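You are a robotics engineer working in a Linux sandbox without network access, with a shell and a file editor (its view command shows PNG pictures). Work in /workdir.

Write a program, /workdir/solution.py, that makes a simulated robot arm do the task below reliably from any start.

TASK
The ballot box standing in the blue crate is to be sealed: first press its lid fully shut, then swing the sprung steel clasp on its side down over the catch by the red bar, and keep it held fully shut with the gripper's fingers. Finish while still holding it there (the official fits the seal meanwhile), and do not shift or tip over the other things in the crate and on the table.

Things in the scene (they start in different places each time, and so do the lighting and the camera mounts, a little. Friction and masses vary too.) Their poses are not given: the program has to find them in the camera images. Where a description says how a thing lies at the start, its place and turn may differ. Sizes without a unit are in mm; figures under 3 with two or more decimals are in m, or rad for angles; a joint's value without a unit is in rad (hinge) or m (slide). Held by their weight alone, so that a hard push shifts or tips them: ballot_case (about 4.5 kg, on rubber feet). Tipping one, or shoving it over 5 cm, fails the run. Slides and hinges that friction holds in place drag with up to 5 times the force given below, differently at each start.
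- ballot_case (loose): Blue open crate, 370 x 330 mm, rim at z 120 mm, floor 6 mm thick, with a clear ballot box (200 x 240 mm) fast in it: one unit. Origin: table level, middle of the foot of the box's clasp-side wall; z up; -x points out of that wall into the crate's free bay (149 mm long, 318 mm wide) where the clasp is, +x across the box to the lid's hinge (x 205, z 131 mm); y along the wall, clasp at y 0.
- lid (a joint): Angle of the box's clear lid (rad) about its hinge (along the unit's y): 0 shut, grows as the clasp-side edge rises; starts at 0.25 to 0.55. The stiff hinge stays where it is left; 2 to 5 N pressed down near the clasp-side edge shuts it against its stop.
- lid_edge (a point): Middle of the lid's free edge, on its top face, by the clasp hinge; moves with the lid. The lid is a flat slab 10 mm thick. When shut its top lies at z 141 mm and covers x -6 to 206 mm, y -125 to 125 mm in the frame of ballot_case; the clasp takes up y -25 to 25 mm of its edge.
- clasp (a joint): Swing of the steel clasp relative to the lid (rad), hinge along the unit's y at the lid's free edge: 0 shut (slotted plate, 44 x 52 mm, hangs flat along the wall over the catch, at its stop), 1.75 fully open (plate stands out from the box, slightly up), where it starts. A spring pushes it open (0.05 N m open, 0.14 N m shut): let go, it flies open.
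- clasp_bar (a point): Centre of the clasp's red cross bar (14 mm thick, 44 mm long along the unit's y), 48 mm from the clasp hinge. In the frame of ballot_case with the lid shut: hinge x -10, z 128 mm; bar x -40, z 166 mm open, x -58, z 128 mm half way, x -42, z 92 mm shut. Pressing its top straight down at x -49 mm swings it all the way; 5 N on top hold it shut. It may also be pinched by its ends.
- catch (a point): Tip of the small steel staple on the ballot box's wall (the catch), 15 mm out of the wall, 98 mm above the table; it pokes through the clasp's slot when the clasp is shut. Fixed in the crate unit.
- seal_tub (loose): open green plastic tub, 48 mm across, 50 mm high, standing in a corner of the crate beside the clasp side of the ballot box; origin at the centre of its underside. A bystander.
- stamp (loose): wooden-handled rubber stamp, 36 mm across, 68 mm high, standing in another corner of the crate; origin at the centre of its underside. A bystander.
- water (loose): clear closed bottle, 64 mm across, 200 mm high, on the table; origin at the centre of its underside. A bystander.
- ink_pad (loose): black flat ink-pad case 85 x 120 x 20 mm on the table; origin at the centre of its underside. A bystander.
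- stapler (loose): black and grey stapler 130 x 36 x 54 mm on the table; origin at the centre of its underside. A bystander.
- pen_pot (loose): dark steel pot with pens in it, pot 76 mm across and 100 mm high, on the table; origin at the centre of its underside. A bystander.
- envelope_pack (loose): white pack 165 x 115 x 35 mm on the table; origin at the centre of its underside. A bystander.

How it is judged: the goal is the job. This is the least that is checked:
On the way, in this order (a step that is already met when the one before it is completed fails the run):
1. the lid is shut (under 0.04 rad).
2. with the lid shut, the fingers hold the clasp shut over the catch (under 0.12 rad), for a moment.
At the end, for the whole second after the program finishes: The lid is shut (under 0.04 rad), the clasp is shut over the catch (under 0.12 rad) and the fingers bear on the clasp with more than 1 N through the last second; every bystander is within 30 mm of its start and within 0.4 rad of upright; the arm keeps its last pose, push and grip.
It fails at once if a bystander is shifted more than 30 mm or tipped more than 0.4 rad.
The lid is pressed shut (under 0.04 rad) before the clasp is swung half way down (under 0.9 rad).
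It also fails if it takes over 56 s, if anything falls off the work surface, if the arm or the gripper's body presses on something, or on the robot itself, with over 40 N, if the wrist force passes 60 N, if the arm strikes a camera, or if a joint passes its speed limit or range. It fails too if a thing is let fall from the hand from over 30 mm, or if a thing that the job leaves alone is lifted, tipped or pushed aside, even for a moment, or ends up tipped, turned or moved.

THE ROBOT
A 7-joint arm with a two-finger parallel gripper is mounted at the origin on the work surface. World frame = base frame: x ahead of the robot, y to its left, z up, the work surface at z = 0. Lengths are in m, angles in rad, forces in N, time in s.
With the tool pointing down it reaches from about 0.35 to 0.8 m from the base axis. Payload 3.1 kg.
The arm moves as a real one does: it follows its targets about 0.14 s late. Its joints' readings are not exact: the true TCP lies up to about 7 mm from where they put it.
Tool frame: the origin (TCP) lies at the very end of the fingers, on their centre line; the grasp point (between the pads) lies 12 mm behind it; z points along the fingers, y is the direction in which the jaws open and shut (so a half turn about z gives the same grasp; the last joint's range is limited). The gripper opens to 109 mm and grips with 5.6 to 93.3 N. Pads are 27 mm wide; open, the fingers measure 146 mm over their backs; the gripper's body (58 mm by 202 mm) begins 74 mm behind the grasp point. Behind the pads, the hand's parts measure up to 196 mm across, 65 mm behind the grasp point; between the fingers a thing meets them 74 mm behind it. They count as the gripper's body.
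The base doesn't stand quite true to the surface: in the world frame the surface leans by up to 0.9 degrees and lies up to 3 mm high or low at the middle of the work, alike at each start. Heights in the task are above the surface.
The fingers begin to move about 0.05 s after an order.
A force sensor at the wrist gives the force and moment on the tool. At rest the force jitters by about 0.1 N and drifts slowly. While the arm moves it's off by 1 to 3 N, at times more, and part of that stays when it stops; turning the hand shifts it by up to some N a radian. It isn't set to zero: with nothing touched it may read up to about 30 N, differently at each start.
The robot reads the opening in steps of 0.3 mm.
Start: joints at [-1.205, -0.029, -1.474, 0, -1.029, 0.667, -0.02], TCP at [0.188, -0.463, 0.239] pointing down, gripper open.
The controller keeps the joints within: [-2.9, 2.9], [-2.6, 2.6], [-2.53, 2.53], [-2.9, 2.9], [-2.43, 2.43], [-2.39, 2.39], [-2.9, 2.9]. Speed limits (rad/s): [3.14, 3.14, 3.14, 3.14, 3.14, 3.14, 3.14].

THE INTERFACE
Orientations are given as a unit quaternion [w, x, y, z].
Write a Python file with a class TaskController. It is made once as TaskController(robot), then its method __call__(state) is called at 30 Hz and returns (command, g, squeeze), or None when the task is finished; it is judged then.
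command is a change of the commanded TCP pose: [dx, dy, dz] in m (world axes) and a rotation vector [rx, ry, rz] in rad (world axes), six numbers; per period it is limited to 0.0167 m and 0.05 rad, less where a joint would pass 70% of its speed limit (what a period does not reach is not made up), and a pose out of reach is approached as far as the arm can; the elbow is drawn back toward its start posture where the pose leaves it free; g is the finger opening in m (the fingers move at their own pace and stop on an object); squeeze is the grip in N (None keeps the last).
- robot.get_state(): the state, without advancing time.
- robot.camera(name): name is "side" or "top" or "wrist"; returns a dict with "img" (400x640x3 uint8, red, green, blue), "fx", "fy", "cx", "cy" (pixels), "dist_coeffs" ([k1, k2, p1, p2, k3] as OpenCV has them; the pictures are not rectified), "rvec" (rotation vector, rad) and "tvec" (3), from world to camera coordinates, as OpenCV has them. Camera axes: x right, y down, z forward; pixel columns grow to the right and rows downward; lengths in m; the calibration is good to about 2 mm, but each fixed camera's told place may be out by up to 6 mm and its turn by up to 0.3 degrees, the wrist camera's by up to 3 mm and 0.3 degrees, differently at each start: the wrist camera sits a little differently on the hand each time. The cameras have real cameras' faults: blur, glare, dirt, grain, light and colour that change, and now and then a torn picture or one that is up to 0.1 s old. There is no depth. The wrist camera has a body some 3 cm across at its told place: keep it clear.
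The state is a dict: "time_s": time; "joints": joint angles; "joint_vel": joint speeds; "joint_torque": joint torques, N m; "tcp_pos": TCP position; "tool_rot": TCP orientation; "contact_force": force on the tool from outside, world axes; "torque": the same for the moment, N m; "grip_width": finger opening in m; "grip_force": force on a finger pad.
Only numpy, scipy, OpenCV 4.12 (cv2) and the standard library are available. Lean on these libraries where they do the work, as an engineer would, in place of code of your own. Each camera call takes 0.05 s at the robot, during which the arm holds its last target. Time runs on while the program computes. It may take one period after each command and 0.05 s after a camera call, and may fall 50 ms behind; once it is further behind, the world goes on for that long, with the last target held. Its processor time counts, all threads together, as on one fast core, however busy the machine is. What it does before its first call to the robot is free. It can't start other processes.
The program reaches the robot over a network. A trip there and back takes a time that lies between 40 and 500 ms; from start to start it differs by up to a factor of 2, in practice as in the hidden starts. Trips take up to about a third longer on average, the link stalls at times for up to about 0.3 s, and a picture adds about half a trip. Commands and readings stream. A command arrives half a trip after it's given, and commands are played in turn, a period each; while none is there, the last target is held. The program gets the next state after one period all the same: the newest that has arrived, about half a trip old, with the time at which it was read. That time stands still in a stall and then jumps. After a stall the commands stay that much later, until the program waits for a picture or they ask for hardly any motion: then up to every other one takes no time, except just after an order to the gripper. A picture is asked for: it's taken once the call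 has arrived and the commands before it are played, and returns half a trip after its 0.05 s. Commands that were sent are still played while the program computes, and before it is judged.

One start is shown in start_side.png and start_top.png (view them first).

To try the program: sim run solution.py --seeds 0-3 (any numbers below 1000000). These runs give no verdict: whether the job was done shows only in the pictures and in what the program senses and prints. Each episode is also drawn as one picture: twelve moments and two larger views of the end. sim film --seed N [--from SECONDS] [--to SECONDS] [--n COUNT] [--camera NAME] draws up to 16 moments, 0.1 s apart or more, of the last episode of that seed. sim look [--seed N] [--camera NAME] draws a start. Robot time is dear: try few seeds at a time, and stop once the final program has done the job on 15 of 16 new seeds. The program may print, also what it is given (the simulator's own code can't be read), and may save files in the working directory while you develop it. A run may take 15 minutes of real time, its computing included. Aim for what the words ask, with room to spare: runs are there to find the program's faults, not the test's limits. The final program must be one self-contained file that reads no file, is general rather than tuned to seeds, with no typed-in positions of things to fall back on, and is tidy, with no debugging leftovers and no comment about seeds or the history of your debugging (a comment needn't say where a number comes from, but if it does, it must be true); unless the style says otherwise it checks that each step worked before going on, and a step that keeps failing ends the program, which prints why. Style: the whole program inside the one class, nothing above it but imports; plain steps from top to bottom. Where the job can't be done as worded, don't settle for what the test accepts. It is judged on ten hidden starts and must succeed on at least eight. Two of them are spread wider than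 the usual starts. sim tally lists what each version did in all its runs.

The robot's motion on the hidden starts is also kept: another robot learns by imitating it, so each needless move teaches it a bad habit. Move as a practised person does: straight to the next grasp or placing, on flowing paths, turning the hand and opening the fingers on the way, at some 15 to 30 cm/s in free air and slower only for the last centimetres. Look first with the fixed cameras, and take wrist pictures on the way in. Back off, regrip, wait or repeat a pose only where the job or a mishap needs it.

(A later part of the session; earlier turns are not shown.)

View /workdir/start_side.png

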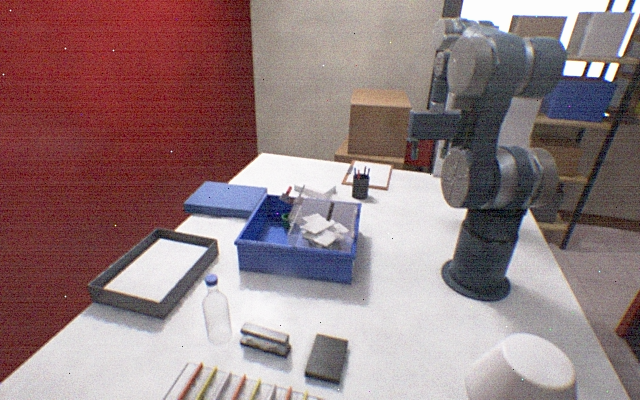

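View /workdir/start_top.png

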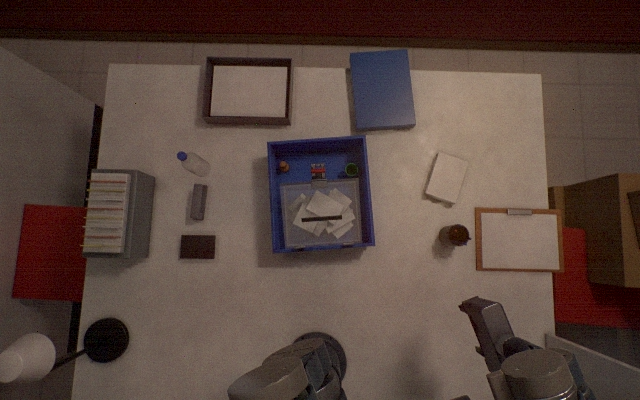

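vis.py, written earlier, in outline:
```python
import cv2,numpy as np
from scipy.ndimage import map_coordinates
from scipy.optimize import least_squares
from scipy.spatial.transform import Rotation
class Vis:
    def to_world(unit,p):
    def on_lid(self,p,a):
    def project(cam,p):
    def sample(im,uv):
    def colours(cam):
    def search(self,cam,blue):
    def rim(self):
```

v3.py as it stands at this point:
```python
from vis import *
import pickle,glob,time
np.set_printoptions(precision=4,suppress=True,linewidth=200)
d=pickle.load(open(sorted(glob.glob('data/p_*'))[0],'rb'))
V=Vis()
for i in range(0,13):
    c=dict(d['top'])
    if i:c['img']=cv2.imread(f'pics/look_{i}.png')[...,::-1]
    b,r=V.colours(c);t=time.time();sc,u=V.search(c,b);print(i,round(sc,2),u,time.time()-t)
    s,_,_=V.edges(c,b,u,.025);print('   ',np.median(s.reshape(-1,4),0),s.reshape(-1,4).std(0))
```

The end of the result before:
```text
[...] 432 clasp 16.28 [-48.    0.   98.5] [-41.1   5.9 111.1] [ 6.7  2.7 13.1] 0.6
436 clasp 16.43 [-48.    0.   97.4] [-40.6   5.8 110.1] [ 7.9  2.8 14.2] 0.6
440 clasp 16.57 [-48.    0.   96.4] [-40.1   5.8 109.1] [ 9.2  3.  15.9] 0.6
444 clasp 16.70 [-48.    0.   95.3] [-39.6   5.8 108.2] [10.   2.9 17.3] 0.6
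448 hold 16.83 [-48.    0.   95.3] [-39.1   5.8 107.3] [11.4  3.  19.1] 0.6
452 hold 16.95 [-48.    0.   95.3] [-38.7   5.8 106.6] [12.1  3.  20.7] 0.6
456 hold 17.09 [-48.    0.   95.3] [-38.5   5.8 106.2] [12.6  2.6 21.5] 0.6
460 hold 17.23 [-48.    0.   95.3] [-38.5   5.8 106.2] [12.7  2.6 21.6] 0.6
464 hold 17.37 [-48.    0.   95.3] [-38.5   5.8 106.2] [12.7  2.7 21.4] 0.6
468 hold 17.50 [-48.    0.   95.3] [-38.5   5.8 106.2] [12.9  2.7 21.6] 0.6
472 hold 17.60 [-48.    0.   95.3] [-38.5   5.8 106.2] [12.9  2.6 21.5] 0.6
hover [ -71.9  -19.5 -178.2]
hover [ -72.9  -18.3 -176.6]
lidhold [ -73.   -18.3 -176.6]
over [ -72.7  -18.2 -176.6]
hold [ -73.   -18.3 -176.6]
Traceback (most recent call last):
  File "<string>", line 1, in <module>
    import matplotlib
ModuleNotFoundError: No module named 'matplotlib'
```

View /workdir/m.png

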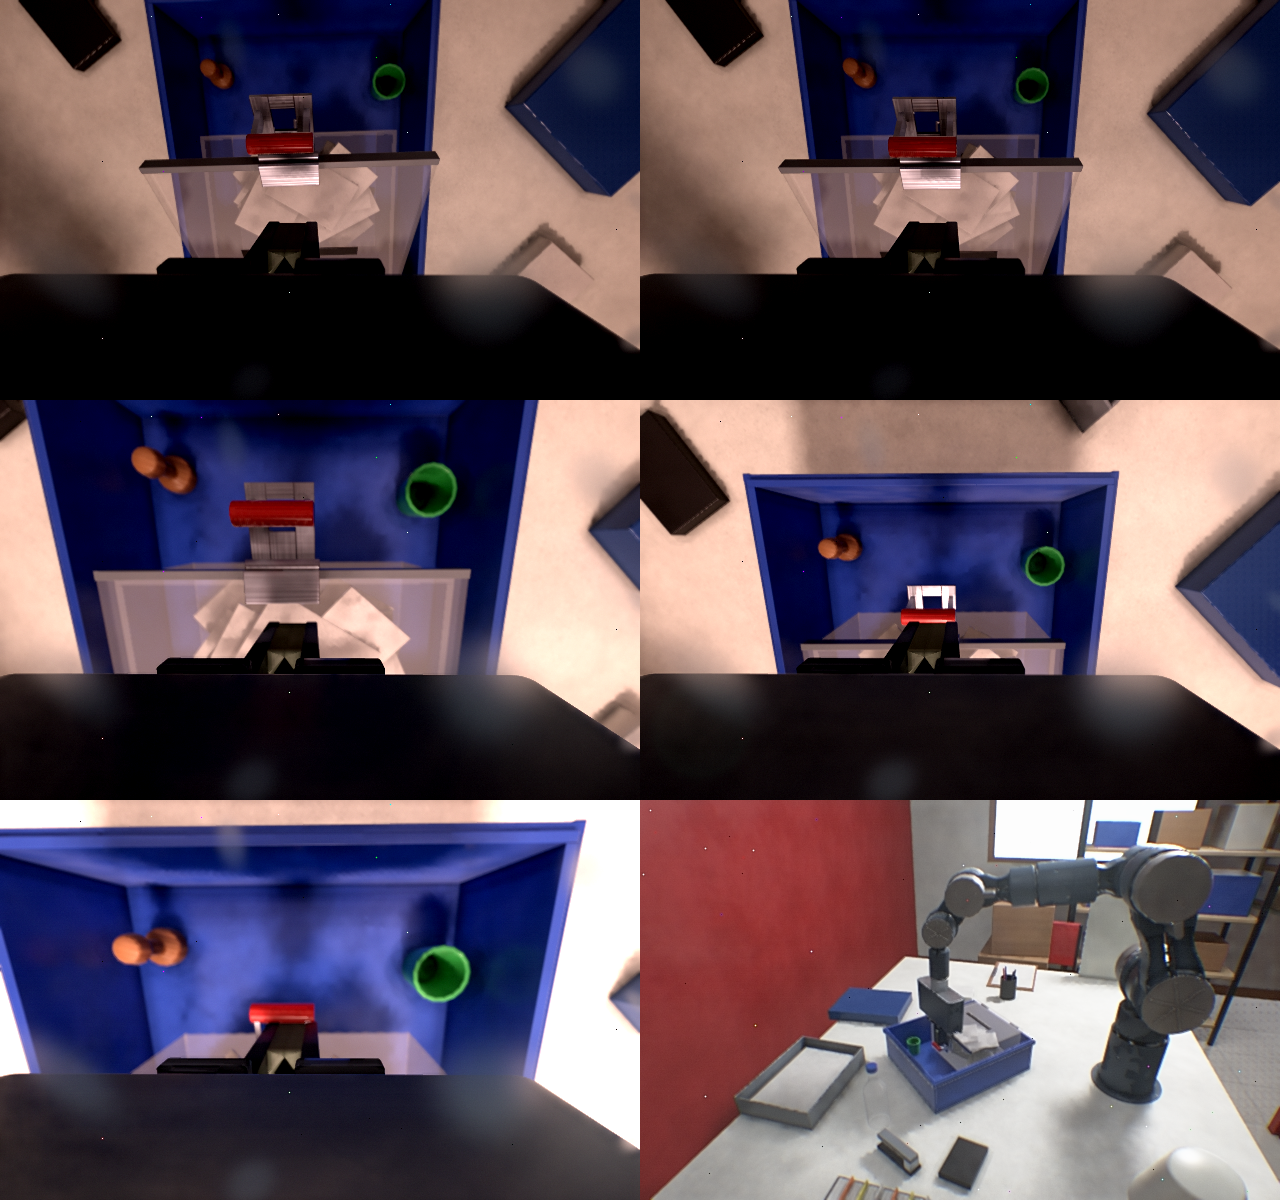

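```bash
cd /workdir; cat > a2.py <<'E'
from vis import *
import pickle,glob
np.set_printoptions(precision=1,suppress=True,linewidth=200)
log,pics,u=pickle.load(open(sorted(glob.glob('data/e_*'))[-1],'rb'))
u[2]=0;V=Vis()
Ri=Rotation.from_rotvec([0,0,-u[3]])
T=[]
for t,n,c,s in pics:
    if n!='wrist':continue
    b,r=V.colours(c)
    Rc=cv2.Rodrigues(c['rvec'])[0];p=-Rc.T@c['tvec']
    uu=u.copy()
    for it in range(3):
        e,st,uv=V.edges(c,b,uu,.02);P,N=V.rim();P=P+N*.0025
        ok=(uv[:,0]>3)&(uv[:,0]<636)&(uv[:,1]>3)&(uv[:,1]<255)&(st>.04)
        def res(x):
            a=V.project(c,V.to_world(x,P));bb=V.project(c,V.to_world(x,P+np.cross(N,[0,0,.01])))
            d=bb-a;d/=np.linalg.norm(d,axis=1)[:,None]
            return np.r_[(d[:,0]*(uv-a)[:,1]-d[:,1]*(uv-a)[:,0])[ok],(x-u)*10]
        f=least_squares(res,uu,loss='cauchy');uu=f.x
    print(t,'rimfit',Ri.apply(uu[:3]-u[:3])*1e3,(uu[3]-u[3])*57.3,ok.reshape(-1,4).sum(0),np.median(abs(f.fun)))
    m=(r>0.6*np.percentile(r[80:230,220:330],99)).astype(np.uint8);m[:,:215]=0;m[:,340:]=0
    k,l,stt,cen=cv2.connectedComponentsWithStats(m);j=1+stt[1:,4].argmax();x,y,w,h,_=stt[j]
    ray=np.array([(x+w/2-.5-c['cx'])/c['fx'],(y+h/2-.5-c['cy'])/c['fy'],1]);d=.044*c['fx']/w+.003
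    print('   bar',stt[j],Ri.apply(p+Rc.T@ray*d-u[:3])*1e3,'tcp',Ri.apply(s['tcp_pos']-u[:3])*1e3,Rotation.from_quat(s['tool_rot'],scalar_first=True).apply([0,0,1])*57)
    im=c['img'].copy()
    g=(255*(im/255.)**.5).astype(np.uint8)[90:290,200:380];g=cv2.resize(g,None,fx=3.5,fy=3.5,interpolation=cv2.INTER_CUBIC)
    Rt=Rotation.from_quat(s['tool_rot'],scalar_first=True)
    for q in V.project(c,Rt.apply([[0,0,0],[-.0135,0,0],[-.0135,.0185,0],[-.0135,-.0185,0]])+s['tcp_pos']):
        cv2.circle(g,tuple(((q-[200,90]+.5)*3.5).astype(int)),3,(0,255,0),-1)
    T.append(g)
cv2.imwrite('m.png',np.hstack(T[2:])[...,::-1])
E
python3 a2.py
```

View /workdir/m.png

```text
hover rimfit [20.3  0.7  4. ] 0.2059677952467174 [11  0 18 19] 0.29316243803051434
   bar [ 246  134   67   20 1129] [  1.9  -0.6 288.8] tcp [ 66.3   6.6 292.3] [  0.9   0.8 -57. ]
hover rimfit [26.1  0.8  4.3] 0.33378872908640994 [11  0 18 18] 0.34407251802212796
   bar [ 249  137   67   21 1197] [  2.   -0.8 286.2] tcp [ 64.8   6.1 290.7] [  0.9   0.8 -57. ]
lidhold rimfit [ 0.  -0.1  2.8] 0.312655900205068 [ 0  0 13 12] 0.2625760384117808
   bar [ 230  102   83   23 1765] [-47.   -1.9 170.4] tcp [ 35.    6.2 144.4] [  0.9   0.8 -57. ]
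over rimfit [-8.9 -0.6  3. ] 0.3692004686254921 [24  0 11 11] 0.29361470148469426
   bar [261 209  54  11 496] [-49.   -2.  168.9] tcp [-41.9   6.4 204. ] [  0.9   0.8 -57. ]
hold rimfit [ 1.5 -0.5  1.6] 0.5491071761588003 [23  0  5  8] 0.8106962623438698
   bar [250 204  63  20 885] [-54.9  -3.3 100.8] tcp [-38.5   5.8 106.2] [  0.3   0.5 -57. ]
```

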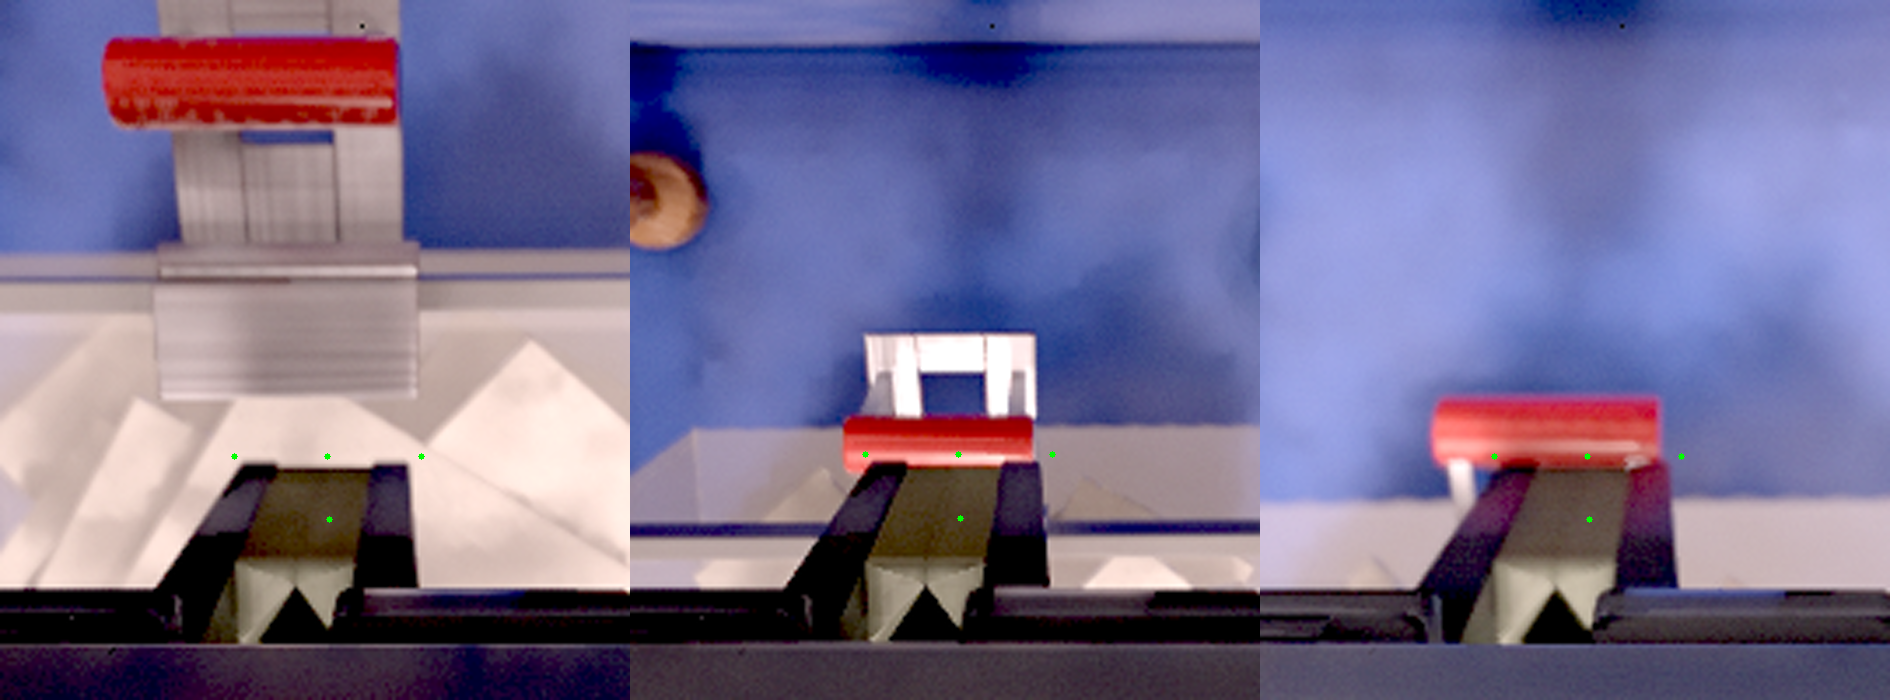

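```bash
cd /workdir; cat > probe2.py <<'E'
import numpy as np
np.set_printoptions(precision=4,suppress=True)
class TaskController:
    def __init__(s, robot):
        s.r=robot; s.i=0
    def __call__(s, st):
        s.i+=1
        if s.i%2: print('%.2f'%st['time_s'],st['tcp_pos'],st['tool_rot'],'%.3f'%abs(st['joint_vel']).max(),st['contact_force'])
        if s.i>30: return None
        return np.zeros(6),0.0,30
E
sim run probe2.py --seeds 8-9
```

```text
seed 8: ran (2.38 s)
  peaks (forces smoothed over 0.04 s; joint_speed as a share of its limit): {'wrist_N': 0.65, 'joint_speed': 0.0}
  printed:
    0.00 [ 0.1861 -0.4564  0.2288] [-0.0084  0.5584  0.8295  0.0067] 0.006 [-0.1053  0.265   4.4766]
    0.01 [ 0.1862 -0.4565  0.2288] [-0.0083  0.5584  0.8295  0.0066] 0.005 [-0.1295  0.0716  4.5691]
    0.08 [ 0.1861 -0.4562  0.2285] [-0.0086  0.5584  0.8295  0.0069] 0.007 [0.0034 0.3691 3.9882]
    0.14 [ 0.186  -0.4561  0.2284] [-0.0088  0.5584  0.8295  0.007 ] 0.004 [-0.1031  0.4594  4.0053]
    0.21 [ 0.1861 -0.4564  0.2287] [-0.0084  0.5584  0.8295  0.0067] 0.003 [0.0484 0.37   4.2211]
    0.28 [ 0.1861 -0.4562  0.2286] [-0.0086  0.5584  0.8295  0.0068] 0.006 [-0.2507  0.5828  3.9758]
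    0.35 [ 0.1861 -0.4561  0.2284] [-0.0087  0.5584  0.8295  0.0069] 0.003 [-0.1255  0.4099  3.9552]
    0.41 [ 0.1861 -0.4563  0.2287] [-0.0085  0.5584  0.8295  0.0067] 0.002 [-0.0983  0.3729  4.3234]
    0.48 [ 0.1861 -0.4562  0.2286] [-0.0086  0.5584  0.8295  0.0068] 0.004 [0.0197 0.7258 4.0674]
    0.55 [ 0.1861 -0.4562  0.2285] [-0.0087  0.5584  0.8295  0.0069] 0.001 [-0.0794  0.7992  3.8048]
    0.62 [ 0.1861 -0.4563  0.2286] [-0.0085  0.5584  0.8295  0.0068] 0.002 [0.0797 0.595  4.1325]
    0.68 [ 0.1861 -0.4563  0.2286] [-0.0085  0.5584  0.8295  0.0068] 0.003 [0.1264 0.4769 4.2644]
    0.76 [ 0.1861 -0.4562  0.2285] [-0.0086  0.5584  0.8295  0.0069] 0.002 [-0.0722  0.5193  3.9437]
    0.82 [ 0.1861 -0.4563  0.2286] [-0.0085  0.5584  0.8295  0.0068] 0.001 [0.1145 0.6254 4.1056]
    0.88 [ 0.1861 -0.4563  0.2286] [-0.0086  0.5584  0.8295  0.0068] 0.002 [-0.0194  0.59    4.0565]
    0.94 [ 0.1861 -0.4562  0.2285] [-0.0086  0.5584  0.8295  0.0069] 0.001 [0.0236 0.6975 3.9364]
seed 9: ran (2.38 s)
  peaks (forces smoothed over 0.04 s; joint_speed as a share of its limit): {'wrist_N': 0.66, 'joint_speed': 0.0}
  printed:
    0.00 [ 0.1861 -0.4564  0.2288] [-0.0084  0.5584  0.8295  0.0067] 0.006 [-2.7637 -1.8486 -3.9444]
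    0.02 [ 0.1862 -0.4565  0.2288] [-0.0083  0.5584  0.8295  0.0066] 0.002 [-2.6148 -1.9291 -3.9629]
    0.08 [ 0.1861 -0.4562  0.2285] [-0.0086  0.5584  0.8295  0.0069] 0.008 [-2.8024 -1.854  -4.3689]
    0.14 [ 0.186  -0.4561  0.2284] [-0.0088  0.5584  0.8295  0.007 ] 0.003 [-2.8333 -1.4438 -4.7419]
    0.22 [ 0.1861 -0.4564  0.2287] [-0.0084  0.5584  0.8295  0.0067] 0.002 [-2.8987 -1.7941 -3.9516]
    0.28 [ 0.1861 -0.4562  0.2286] [-0.0086  0.5584  0.8295  0.0068] 0.005 [-2.9341 -1.7715 -4.355 ]
    0.35 [ 0.1861 -0.4561  0.2284] [-0.0087  0.5584  0.8295  0.0069] 0.003 [-2.7555 -1.5455 -4.5843]
    0.41 [ 0.1861 -0.4563  0.2287] [-0.0085  0.5584  0.8295  0.0067] 0.003 [-2.904  -1.7914 -4.2055]
    0.47 [ 0.1861 -0.4563  0.2286] [-0.0085  0.5584  0.8295  0.0068] 0.003 [-2.9859 -1.9791 -4.0942]
    0.53 [ 0.1861 -0.4561  0.2285] [-0.0087  0.5584  0.8295  0.0069] 0.002 [-2.8286 -1.7439 -4.4697]
    0.59 [ 0.1861 -0.4562  0.2286] [-0.0086  0.5584  0.8295  0.0068] 0.003 [-3.0653 -1.6871 -4.1159]
    0.68 [ 0.1861 -0.4562  0.2286] [-0.0086  0.5584  0.8295  0.0068] 0.003 [-2.8956 -1.7435 -4.2884]
    0.72 [ 0.1861 -0.4562  0.2285] [-0.0086  0.5584  0.8295  0.0069] 0.002 [-3.0951 -1.7344 -4.5813]
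    0.82 [ 0.1861 -0.4563  0.2286] [-0.0085  0.5584  0.8295  0.0068] 0.002 [-2.8708 -1.6093 -4.2873]
    0.88 [ 0.1861 -0.4563  0.2286] [-0.0085  0.5584  0.8295  0.0068] 0.002 [-2.9397 -1.6739 -4.2378]
    0.95 [ 0.1861 -0.4562  0.2285] [-0.0086  0.5584  0.8295  0.0069] 0.001 [-2.8942 -1.6845 -4.4467]
seed 8 drawn, picture: /workdir/pics/film_4_8.png
seed 9 drawn, picture: /workdir/pics/film_4_9.png
2 run
```

```bash
cd /workdir; cat > solution.py <<'E'
import cv2
import numpy as np
from scipy.interpolate import BPoly
from scipy.ndimage import map_coordinates
from scipy.optimize import least_squares
from scipy.spatial.transform import Rotation


class TaskController:
    """Presses the ballot box's lid shut, swings its clasp down and holds it there.

    Both are done with the tips of the closed fingers, the hand pointing down and
    the wrist camera over the crate's free bay. A "unit" is the crate's pose
    [x, y, z, yaw]; the geometry below is in the crate's frame, in metres.
    """

    RIM_X = (-0.158, 0.218)                     # outer edges of the rim, lip included
    RIM_Y = 0.168
    RIM_Z = 0.120
    BOX_LENGTH = 0.200
    LID_HALF_WIDTH = 0.125
    LID_HINGE = np.array([0.205, 0.0, 0.131])
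    LID_SPOT = np.array([0.040, 0.0, 0.141])    # where the shut lid is pressed
    LID_WIDEST = 0.65
    CLASP_HINGE = np.array([-0.010, 0.0, 0.128])
    CLASP_OPEN = 1.75
    BAR_OPEN = np.array([-0.040, 0.0, 0.166])
    BAR_RADIUS = 0.007
    BAR_LENGTH = 0.044

    START_TCP = np.array([0.188, -0.463, 0.239])    # commanded pose; at first the arm sags below it
    PERIOD = 1 / 30
    FREE_SPEED = 0.30
    PUSH_SPEED = 0.08
    CREEP_SPEED = 0.010
    ACCELERATION = 0.6
    TURN_SPEED = 1.2
    ARM_STIFFNESS = 5000.0                      # N/m, roughly, pressing down
    STOP_RISE = 6.0                             # N above the drag that marks a stop
    FORCE_LIMIT = 48.0
    SQUEEZE = 30.0
    TRIES = 3

    class Failure(Exception):
        """A step that cannot be completed."""

    def __init__(self, robot):
        self.robot = robot
        self.state = None
        self.target_pos = self.START_TCP.copy()
        self.target_yaw = None
        self.force_zero = None
        self.felt = []                          # (height, upward force) of each reading
        self.steps = self.job()

    def __call__(self, state):
        if self.state is None or state["time_s"] > self.state["time_s"]:
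            if self.force_zero is None:
                self.force_zero = np.array(state["contact_force"])
            self.felt.append((state["tcp_pos"][2], state["contact_force"][2] - self.force_zero[2]))
        self.state = state
        try:
            return next(self.steps), 0.0, self.SQUEEZE
        except StopIteration:
            return None
        except self.Failure as why:
            print(f"Giving up: {why}.")
            return None

    # ------------------------------------------------------------------ the job

    def job(self):
        tool_x = Rotation.from_quat(self.state["tool_rot"], scalar_first=True).apply([1, 0, 0])
        self.target_yaw = np.arctan2(tool_x[1], tool_x[0])

        # 1. Find the crate, and how far its lid stands open, from above.
        unit, lid = self.look("top", self.find_crate, "the crate")
        print(f"Crate at {unit[:2].round(3)}, yaw {unit[3]:.2f}, lid open {lid:.2f}.")

        for _ in range(self.TRIES):
            # 2. Press the lid down to its stop.
            yield from self.push_lid(unit, lid)
            at_stop = yield from self.press(unit, [0, 0, -1], travel=0.025)
            if not at_stop:
                print("The lid's stop was not felt.")
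                yield from self.back_off(unit)
                continue
            lid_top = self.state["tcp_pos"][2]

            # 3. While on the lid, see that it is shut and where exactly the bar is.
            unit, gap = self.look("wrist", lambda cam: self.find_bar(cam, unit, lid_top), "the bar")
            if gap > 0.007:
                print(f"The lid stopped {gap * 1000:.1f} mm short of shut.")
                yield from self.back_off(unit)
                continue
            lid = 0.0
            print(f"Lid shut: {gap * 1000:+.1f} mm from its seen seat, {self.felt[-1][1]:.0f} N.")

            # 4. Swing the clasp down by its bar and press it against its stop.
            yield from self.swing_clasp(unit)
            at_stop = yield from self.press(unit, [0.4, 0, -1], travel=0.012)
            yield from self.hold(0.4)

            # 5. Finish there if the fingers bear on the bar at its shut height.
            gap = self.state["tcp_pos"][2] - self.to_world(unit, self.on_bar(0.0))[2]
            force = self.felt[-1][1]
            if at_stop and -0.006 < gap < 0.003 and force > self.STOP_RISE:
                print(f"Holding the clasp shut: {gap * 1000:+.1f} mm from its stop, {force:.0f} N.")
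                return
            print(f"The clasp is not held shut: {gap * 1000:+.1f} mm from its stop, {force:.0f} N.")
            yield from self.back_off(unit)
        raise self.Failure(f"the box was not shut and held in {self.TRIES} tries")

    def push_lid(self, unit, lid):
        """Arcs onto the lid and follows its swing to just above shut."""
        arc = self.to_world(unit, self.on_lid(self.LID_SPOT, np.linspace(lid + 0.12, 0.05, 60)))
        onward = (arc[1] - arc[0]) / np.linalg.norm(arc[1] - arc[0])
        distance = np.linalg.norm(arc[0] - self.target_pos)
        lead_in = arc[0] - onward * min(0.09, distance / 2)
        lead_out = self.target_pos + (lead_in - self.target_pos) * [0.3, 0.3, 1.0]
        yield from self.follow([lead_out, lead_in], arc, unit[3])

    def swing_clasp(self, unit):
        """Hops from the lid onto the bar and follows its swing to just short of shut."""
        arc = self.to_world(unit, self.on_bar(np.linspace(self.CLASP_OPEN, 0.10, 60)))
        lead_out = self.target_pos + [0, 0, 0.045]
        lead_in = self.to_world(unit, self.on_bar(self.CLASP_OPEN) + [0.020, 0, 0.035])
        yield from self.follow([lead_out, lead_in], arc, unit[3])

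    def back_off(self, unit):
        """Rises until the fingers are clear of the open clasp."""
        clear = self.target_pos.copy()
        clear[2] = self.to_world(unit, self.BAR_OPEN)[2] + 0.05
        rise = np.linspace(self.target_pos, clear, 20)
        yield from self.follow([], rise[1:], self.target_yaw)

    # ----------------------------------------------------------------- geometry

    @staticmethod
    def to_world(unit, points):
        turn = Rotation.from_rotvec([0, 0, unit[3]]).as_matrix()
        return np.asarray(points) @ turn.T + unit[:3]

    @staticmethod
    def swung(point, hinge, angles):
        turn = Rotation.from_rotvec(np.multiply.outer(angles, [0, 1, 0]))
        return turn.apply(point - hinge) + hinge

    def on_lid(self, point, angles):
        return self.swung(point, self.LID_HINGE, angles)

    def on_bar(self, angles):
        """Fingertip place on top of the bar at the given clasp angles.

        The fingertips slip a little outward over the bar in the upper half of the
        swing and inward in the lower half, so friction helps and cannot wedge it.
        """
        centre = self.swung(self.BAR_OPEN, self.CLASP_HINGE, angles - self.CLASP_OPEN)
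        slip = np.interp(angles, np.linspace(0, self.CLASP_OPEN, 3), [-0.002, -0.004, 0.003])
        return centre + np.multiply.outer(slip, [1, 0, 0]) + [0, 0, self.BAR_RADIUS]

    # ------------------------------------------------------------------- motion

    def step_to(self, pos, yaw):
        command = np.r_[pos - self.target_pos, 0.0, 0.0, yaw - self.target_yaw]
        self.target_pos, self.target_yaw = np.array(pos), yaw
        return command

    def hold(self, seconds):
        for _ in range(round(seconds / self.PERIOD)):
            yield np.zeros(6)

    def follow(self, controls, stroke, yaw):
        """Flies a Bezier curve to the start of a stroke, turning to yaw, and goes on along it."""
        shares = np.linspace(0, 1, 120, endpoint=False)
        curve = BPoly(np.array([self.target_pos, *controls, stroke[0]])[:, None], [0, 1])(shares)
        path = np.vstack([curve, stroke])
        gaps = np.linalg.norm(np.diff(path, axis=0), axis=1)
        along = np.r_[0, np.cumsum(gaps)]
        turn = (yaw - self.target_yaw + np.pi) % (2 * np.pi) - np.pi
        turned = np.minimum(along / (0.9 * along[len(curve)]), 1)
        yaws = self.target_yaw + turn * turned**2 * (3 - 2 * turned)

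        # The fastest pace that the bends, the turning hand and the stroke allow.
        bend = np.linalg.norm(np.gradient(np.gradient(path, along, axis=0), along, axis=0), axis=1)
        speed = np.minimum(self.FREE_SPEED, np.sqrt(2 * self.ACCELERATION / (bend + 1e-6)))
        speed = np.minimum(speed, self.TURN_SPEED / (np.abs(np.gradient(yaws, along)) + 1e-6))
        speed[len(curve):] = self.PUSH_SPEED
        speed[[0, -1]] = self.CREEP_SPEED
        reachable = speed**2 + 2 * self.ACCELERATION * np.abs(along[:, None] - along)
        speed = np.sqrt(reachable.min(axis=1))
        times = np.r_[0, np.cumsum(2 * gaps / (speed[1:] + speed[:-1]))]

        for time in np.linspace(0, times[-1], int(times[-1] / self.PERIOD) + 2)[1:]:
            pos = np.array([np.interp(time, times, axis) for axis in path.T])
            if pos[2] < self.target_pos[2] and self.overloaded():
                raise self.Failure("the hand ran into something")
            yield self.step_to(pos, np.interp(time, times, yaws))

    def overloaded(self):
        return np.linalg.norm(self.state["contact_force"] - self.force_zero) > self.FORCE_LIMIT

    def press(self, unit, direction, travel):
        """Creeps on, down by at most travel; tells whether a stop was met."""
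        step = (self.to_world(unit, direction) - unit[:3]) * self.CREEP_SPEED * self.PERIOD
        lowest = self.target_pos[2] - travel
        deadline = self.state["time_s"] + 5.0
        while self.target_pos[2] > lowest and self.state["time_s"] < deadline:
            height, force = self.felt[-1]
            recent = np.array(self.felt[-150:])
            just_above = (recent[:, 0] > height + 0.001) & (recent[:, 0] < height + 0.012)
            drag = np.percentile(recent[just_above, 1], 75) if just_above.any() else force
            arrived = height < lowest + travel + 0.008
            if arrived and force > drag + self.STOP_RISE:
                return True
            if self.overloaded():
                return False
            # The target never leads the readings by much, however late they come.
            lead = height - self.target_pos[2] - max(force, 0.0) / self.ARM_STIFFNESS
            yield self.step_to(self.target_pos + step * (lead < 0.003), self.target_yaw)
        return False

    # ------------------------------------------------------------------- vision

    def look(self, camera, find, what):
        for _ in range(5):
            found = find(self.robot.camera(camera))
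            if found is not None:
                return found
        raise self.Failure(f"the {camera} camera cannot make out {what}")

    @staticmethod
    def colours(cam):
        """Blueness and redness of each pixel, as log ratios that shade hardly changes."""
        red, green, blue = cv2.split(np.log(cv2.GaussianBlur(np.float32(cam["img"]), (0, 0), 0.8) + 12))
        return blue - (red + green) / 2, np.maximum(red - np.maximum(green, blue), 0)

    @staticmethod
    def project(cam, points):
        matrix = np.array([[cam["fx"], 0, cam["cx"]], [0, cam["fy"], cam["cy"]], [0, 0, 1]])
        pixels, _ = cv2.projectPoints(points.reshape(-1, 3), cam["rvec"], cam["tvec"],
                                      matrix, cam["dist_coeffs"])
        return pixels.reshape(*points.shape[:-1], 2)

    @staticmethod
    def sample(image, pixels):
        return map_coordinates(image, [pixels[..., 1], pixels[..., 0]], order=1, mode="nearest")

    @staticmethod
    def grid(xs, ys, z):
        return np.stack(np.broadcast_arrays(xs[:, None], ys, z), axis=-1)

    def find_crate(self, cam):
        """The crate's pose and the lid's angle in the top picture, or None."""
        blueness, redness = self.colours(cam)

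        # Match the crate's blue pattern, at every turn, against a plan of the table.
        cell, half = 0.008, 36
        table = self.grid(np.arange(0.0, 1.15, cell), np.arange(-0.8, 0.8, cell), self.RIM_Z)
        plan = self.sample(blueness, self.project(cam, table))
        offsets = np.arange(-half, half + 1) * cell
        patch = self.grid(offsets, offsets, 0.0)
        best, unit = 0.5, None
        for yaw in np.radians(np.arange(0, 360, 5)):
            x, y, _ = np.moveaxis(self.to_world([0, 0, 0, -yaw], patch), -1, 0)
            crate = (x > self.RIM_X[0]) & (x < self.RIM_X[1]) & (abs(y) < self.RIM_Y)
            box = (x > 0) & (x < self.BOX_LENGTH) & (abs(y) < self.LID_HALF_WIDTH)
            match = cv2.matchTemplate(plan, np.float32(crate & ~box), cv2.TM_CCOEFF_NORMED)
            _, score, _, (col, row) = cv2.minMaxLoc(match)
            if score > best:
                best, unit = score, np.r_[table[row + half, col + half, :2], 0.0, yaw]
        if unit is not None:
            unit = self.fit_rim(cam, blueness, unit, free=[0, 1, 3])
        if unit is None:
            return None

        # The red bar rides on the lid; if it cannot be seen, allow for the widest opening.
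        angles = np.linspace(0.1, self.LID_WIDEST, 56)
        across = np.linspace(-0.4, 0.4, 7)[:, None] * [0, self.BAR_LENGTH, 0]
        bars = self.on_lid(self.BAR_OPEN, angles)[:, None] + across
        red = self.sample(redness, self.project(cam, self.to_world(unit, bars))).mean(axis=1)
        return unit, angles[red.argmax()] if np.ptp(red) > 0.15 else self.LID_WIDEST

    def fit_rim(self, cam, blueness, unit, free):
        """Fits the free entries of the pose to the rim's outer edges; None if they don't fit."""
        share = np.linspace(0.05, 0.95, 40)
        xs, ys = np.interp(share, [0, 1], self.RIM_X), (2 * share - 1) * self.RIM_Y
        points = np.vstack([self.grid(xs, np.array([-1, 1]) * self.RIM_Y, self.RIM_Z).reshape(-1, 3),
                            self.grid(np.array(self.RIM_X), ys, self.RIM_Z).reshape(-1, 3)])
        outward = np.sign(points) * np.repeat([[0, 1, 0], [1, 0, 0]], 2 * len(share), axis=0)

        # An edge is where blueness drops fastest on a line across the rim.
        lines = points[:, None] + np.linspace(-0.025, 0.025, 101)[:, None] * outward[:, None]
        pixels = self.project(cam, self.to_world(unit, lines))
        drop = -np.gradient(self.sample(blueness, pixels), axis=1)
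        edges = pixels[np.arange(len(points)), drop.argmax(axis=1)]
        in_view = ((pixels > 0) & (pixels < blueness.shape[::-1])).all(axis=(1, 2))
        clear = in_view & (drop.max(axis=1) > 0.4 * np.percentile(drop.max(axis=1), 90))
        if clear.sum() < 20:
            return None
        normals = pixels[clear, -1] - pixels[clear, 0]
        ahead = self.project(cam, self.to_world(unit, points + np.cross(outward, [0, 0, 0.01])))
        tangents = (ahead - pixels[:, 50])[clear]
        normals = tangents[:, ::-1] * [1, -1] / np.linalg.norm(tangents, axis=1, keepdims=True)

        def misfit(values):
            pose = unit.copy()
            pose[free] = values
            rim = self.project(cam, self.to_world(pose, points[clear]))
            return ((edges[clear] - rim) * normals).sum(axis=1)

        fit = least_squares(misfit, unit[free], loss="soft_l1")
        fit = least_squares(misfit, fit.x, loss="cauchy")
        if np.mean(np.abs(fit.fun) < 1.5) < 0.6:
            return None
        fitted = unit.copy()
        fitted[free] = fit.x
        return fitted

    def find_bar(self, cam, unit, lid_top):
        """From a wrist picture taken on the lid: the pose set by the bar, and the lid's gap."""
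        blueness, redness = self.colours(cam)
        unit = np.r_[unit[:2], lid_top - self.LID_SPOT[2], unit[3]]

        seen = self.fit_rim(cam, blueness, unit, free=[1, 2, 3])
        if seen is None:
            return None

        # Match the bar's outline against a plan drawn at the height of the open bar.
        cell, half = 0.0005, 56
        offsets = np.arange(-130, 131) * cell
        around = self.to_world(unit, self.BAR_OPEN + self.grid(offsets, offsets, 0.0))
        plan = self.sample(redness, self.project(cam, around))
        x, y = np.abs(np.mgrid[-half // 2:half // 2 + 1, -half:half + 1]) * cell
        bar = (x <= self.BAR_RADIUS) & (y <= self.BAR_LENGTH / 2)
        match = cv2.matchTemplate(plan, np.float32(bar), cv2.TM_CCOEFF_NORMED)
        _, score, _, (col, row) = cv2.minMaxLoc(match)
        if score < 0.6:
            return None
        unit[:3] += around[row + half // 2, col + half] - self.to_world(unit, self.BAR_OPEN)
        return unit, unit[2] - seen[2]
E
cat > devtail.py <<'E'

import pickle, time as _t
_Base=TaskController
class _Rob:
    def __init__(s,r,pics): s.r=r; s.pics=pics
    def camera(s,n):
        c=s.r.camera(n); s.pics.append((n,c)); return c
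class TaskController(_Base):
    def __init__(s,robot):
        s.pics=[]; s.log=[]; s.units=[]; s.tag=''; s.real=robot
        super().__init__(_Rob(robot,s.pics))
    def push_lid(s,u,l):
        s.tag='lid'; s.units.append(u.copy()); yield from super().push_lid(u,l)
    def swing_clasp(s,u):
        s.tag='swing'; s.units.append(u.copy()); yield from super().swing_clasp(u)
    def press(s,*a,**k):
        s.tag='press'; r=yield from super().press(*a,**k); s.tag='after'; return r
    def __call__(s,st):
        r=super().__call__(st); s.log.append((s.tag,s.target_pos.copy(),st))
        if r is None:
            s.pics.append(('end',s.real.camera('wrist')))
            f='data/d_%d.pkl'%(_t.time()*1000); print(f)
            pickle.dump((s.log,s.pics,s.units),open(f,'wb'))
        return r
E
cat > off.py <<'E'
from solution import *
import pickle,glob,time
np.set_printoptions(precision=4,suppress=True,linewidth=200)
log,pics,u=pickle.load(open(sorted(glob.glob('data/e_*'))[-1],'rb'))
T=TaskController(None)
t=time.time();u,l=T.find_crate(pics[0][2]);print(u,l,time.time()-t)
c=[p for p in pics if p[0]=='lidhold'][0]
t=time.time();u2,g=T.find_bar(c[2],u,c[3]['tcp_pos'][2]);print(u2,g,time.time()-t,Rotation.from_rotvec([0,0,-u[3]]).apply(u2[:3]-u[:3]))
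for i in range(1,13):
    c=dict(pics[0][2]);c['img']=cv2.imread(f'pics/look_{i}.png')[...,::-1];print(i,T.find_crate(c))
# path clearance over lid and clasp
T.state={'contact_force':np.zeros(3)};T.force_zero=np.zeros(3)
for xy in [(.5,-.22),(.65,-.15),(.62,.15)]:
  for yaw in (110,135,180,225,250):
    for lid in (.25,.6):
        u=np.array([*xy,0,np.radians(yaw)]);T.target_pos=T.START_TCP.copy();T.target_yaw=1.957
        P=[];C=[]
        for c in T.push_lid(u,lid): P.append(T.target_pos);C.append(c)
        P=np.array(P);C=np.array(C)
        Q=Rotation.from_rotvec([0,0,-u[3]]).apply(P-u[:3]);Q=Rotation.from_rotvec([0,-lid,0]).apply(Q-T.LID_HINGE)+T.LID_HINGE
        over=(abs(Q[:,1])<.16)&(Q[:,0]>-.04)&(Q[:,0]<.24); i=over.argmax()
        bar=np.linalg.norm(Q-T.BAR_OPEN,axis=1).min()
        print(xy,yaw,lid,'T %.2f vmax %.2f wmax %.2f zmax %.3f entry clr %.3f bar %.3f'%(len(P)/30,np.linalg.norm(C[:,:3],axis=1).max()*30,abs(C[:,5]).max()*30,P[:,2].max(),Q[i,2]-.141,bar))
E
python3 off.py
```

```text
[0.5717 0.0666 0.     3.9809] 0.48 0.0763707160949707
[0.5749 0.0731 0.0034 3.9809] 0.0013899169920308235 0.0435481071472168 [-0.007  -0.002   0.0034]
1 (array([0.6559, 0.1349, 0.    , 3.1517]), np.float64(0.19))
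2 (array([0.6475, 0.0474, 0.    , 3.443 ]), np.float64(0.36))
3 (array([ 0.6394, -0.0396,  0.    ,  3.2572]), np.float64(0.39))
4 (array([ 0.6253, -0.074 ,  0.    ,  3.5229]), np.float64(0.43000000000000005))
5 (array([ 0.5936, -0.1029,  0.    ,  2.5973]), np.float64(0.52))
6 (array([0.5902, 0.0761, 0.    , 3.0163]), np.float64(0.38))
7 (array([ 0.603 , -0.0569,  0.    ,  3.0863]), np.float64(0.28))
8 (array([ 0.6139, -0.0055,  0.    ,  2.7863]), np.float64(0.27))
9 (array([0.5717, 0.0665, 0.    , 3.9807]), np.float64(0.48))
10 (array([ 0.6278, -0.0633,  0.    ,  3.3394]), np.float64(0.33999999999999997))
11 (array([ 0.6262, -0.1378,  0.    ,  3.1538]), np.float64(0.52))
12 (array([ 0.4889, -0.1978,  0.    ,  2.3876]), np.float64(0.31))
(0.5, -0.22) 110 0.25 T 2.60 vmax 0.30 wmax 0.04 zmax 0.267 entry clr 0.071 bar 0.082
(0.5, -0.22) 110 0.6 T 3.40 vmax 0.30 wmax 0.04 zmax 0.295 entry clr 0.027 bar 0.082
(0.5, -0.22) 135 0.25 T 2.50 vmax 0.30 wmax 0.47 zmax 0.267 entry clr 0.088 bar 0.082
(0.5, -0.22) 135 0.6 T 3.27 vmax 0.30 wmax 0.46 zmax 0.295 entry clr 0.067 bar 0.082
(0.5, -0.22) 180 0.25 T 2.47 vmax 0.30 wmax 1.20 zmax 0.267 entry clr 0.127 bar 0.082
(0.5, -0.22) 180 0.6 T 3.17 vmax 0.30 wmax 1.19 zmax 0.295 entry clr 0.145 bar 0.082
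(0.5, -0.22) 225 0.25 T 3.00 vmax 0.29 wmax 1.19 zmax 0.267 entry clr 0.138 bar 0.082
(0.5, -0.22) 225 0.6 T 3.67 vmax 0.27 wmax 1.20 zmax 0.295 entry clr 0.184 bar 0.082
(0.5, -0.22) 250 0.25 T 3.33 vmax 0.28 wmax 1.19 zmax 0.267 entry clr 0.133 bar 0.082
(0.5, -0.22) 250 0.6 T 4.03 vmax 0.26 wmax 1.19 zmax 0.295 entry clr 0.158 bar 0.082
(0.65, -0.15) 110 0.25 T 3.10 vmax 0.30 wmax 0.03 zmax 0.267 entry clr 0.072 bar 0.082
(0.65, -0.15) 110 0.6 T 3.87 vmax 0.30 wmax 0.03 zmax 0.295 entry clr 0.040 bar 0.082
(0.65, -0.15) 135 0.25 T 3.03 vmax 0.30 wmax 0.34 zmax 0.267 entry clr 0.089 bar 0.082
(0.65, -0.15) 135 0.6 T 3.73 vmax 0.30 wmax 0.34 zmax 0.295 entry clr 0.079 bar 0.082
(0.65, -0.15) 180 0.25 T 2.87 vmax 0.30 wmax 1.11 zmax 0.267 entry clr 0.139 bar 0.082
(0.65, -0.15) 180 0.6 T 3.53 vmax 0.30 wmax 1.15 zmax 0.295 entry clr 0.180 bar 0.082
(0.65, -0.15) 225 0.25 T 3.20 vmax 0.30 wmax 1.19 zmax 0.267 entry clr 0.138 bar 0.082
(0.65, -0.15) 225 0.6 T 3.87 vmax 0.30 wmax 1.20 zmax 0.295 entry clr 0.208 bar 0.082
(0.65, -0.15) 250 0.25 T 3.53 vmax 0.30 wmax 1.19 zmax 0.267 entry clr 0.136 bar 0.082
(0.65, -0.15) 250 0.6 T 4.20 vmax 0.30 wmax 1.20 zmax 0.295 entry clr 0.173 bar 0.082
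(0.62, 0.15) 110 0.25 T 3.80 vmax 0.30 wmax 0.02 zmax 0.267 entry clr 0.056 bar 0.075
(0.62, 0.15) 110 0.6 T 4.60 vmax 0.30 wmax 0.02 zmax 0.295 entry clr 0.018 bar 0.072
(0.62, 0.15) 135 0.25 T 3.70 vmax 0.30 wmax 0.25 zmax 0.267 entry clr 0.071 bar 0.082
(0.62, 0.15) 135 0.6 T 4.47 vmax 0.30 wmax 0.25 zmax 0.295 entry clr 0.048 bar 0.082
(0.62, 0.15) 180 0.25 T 3.57 vmax 0.30 wmax 0.80 zmax 0.267 entry clr 0.108 bar 0.082
(0.62, 0.15) 180 0.6 T 4.23 vmax 0.30 wmax 0.82 zmax 0.295 entry clr 0.124 bar 0.082
(0.62, 0.15) 225 0.25 T 3.57 vmax 0.30 wmax 1.19 zmax 0.267 entry clr 0.133 bar 0.082
(0.62, 0.15) 225 0.6 T 4.20 vmax 0.30 wmax 1.20 zmax 0.295 entry clr 0.212 bar 0.082
(0.62, 0.15) 250 0.25 T 3.80 vmax 0.30 wmax 1.19 zmax 0.267 entry clr 0.135 bar 0.082
(0.62, 0.15) 250 0.6 T 4.47 vmax 0.30 wmax 1.19 zmax 0.295 entry clr 0.210 bar 0.082
```

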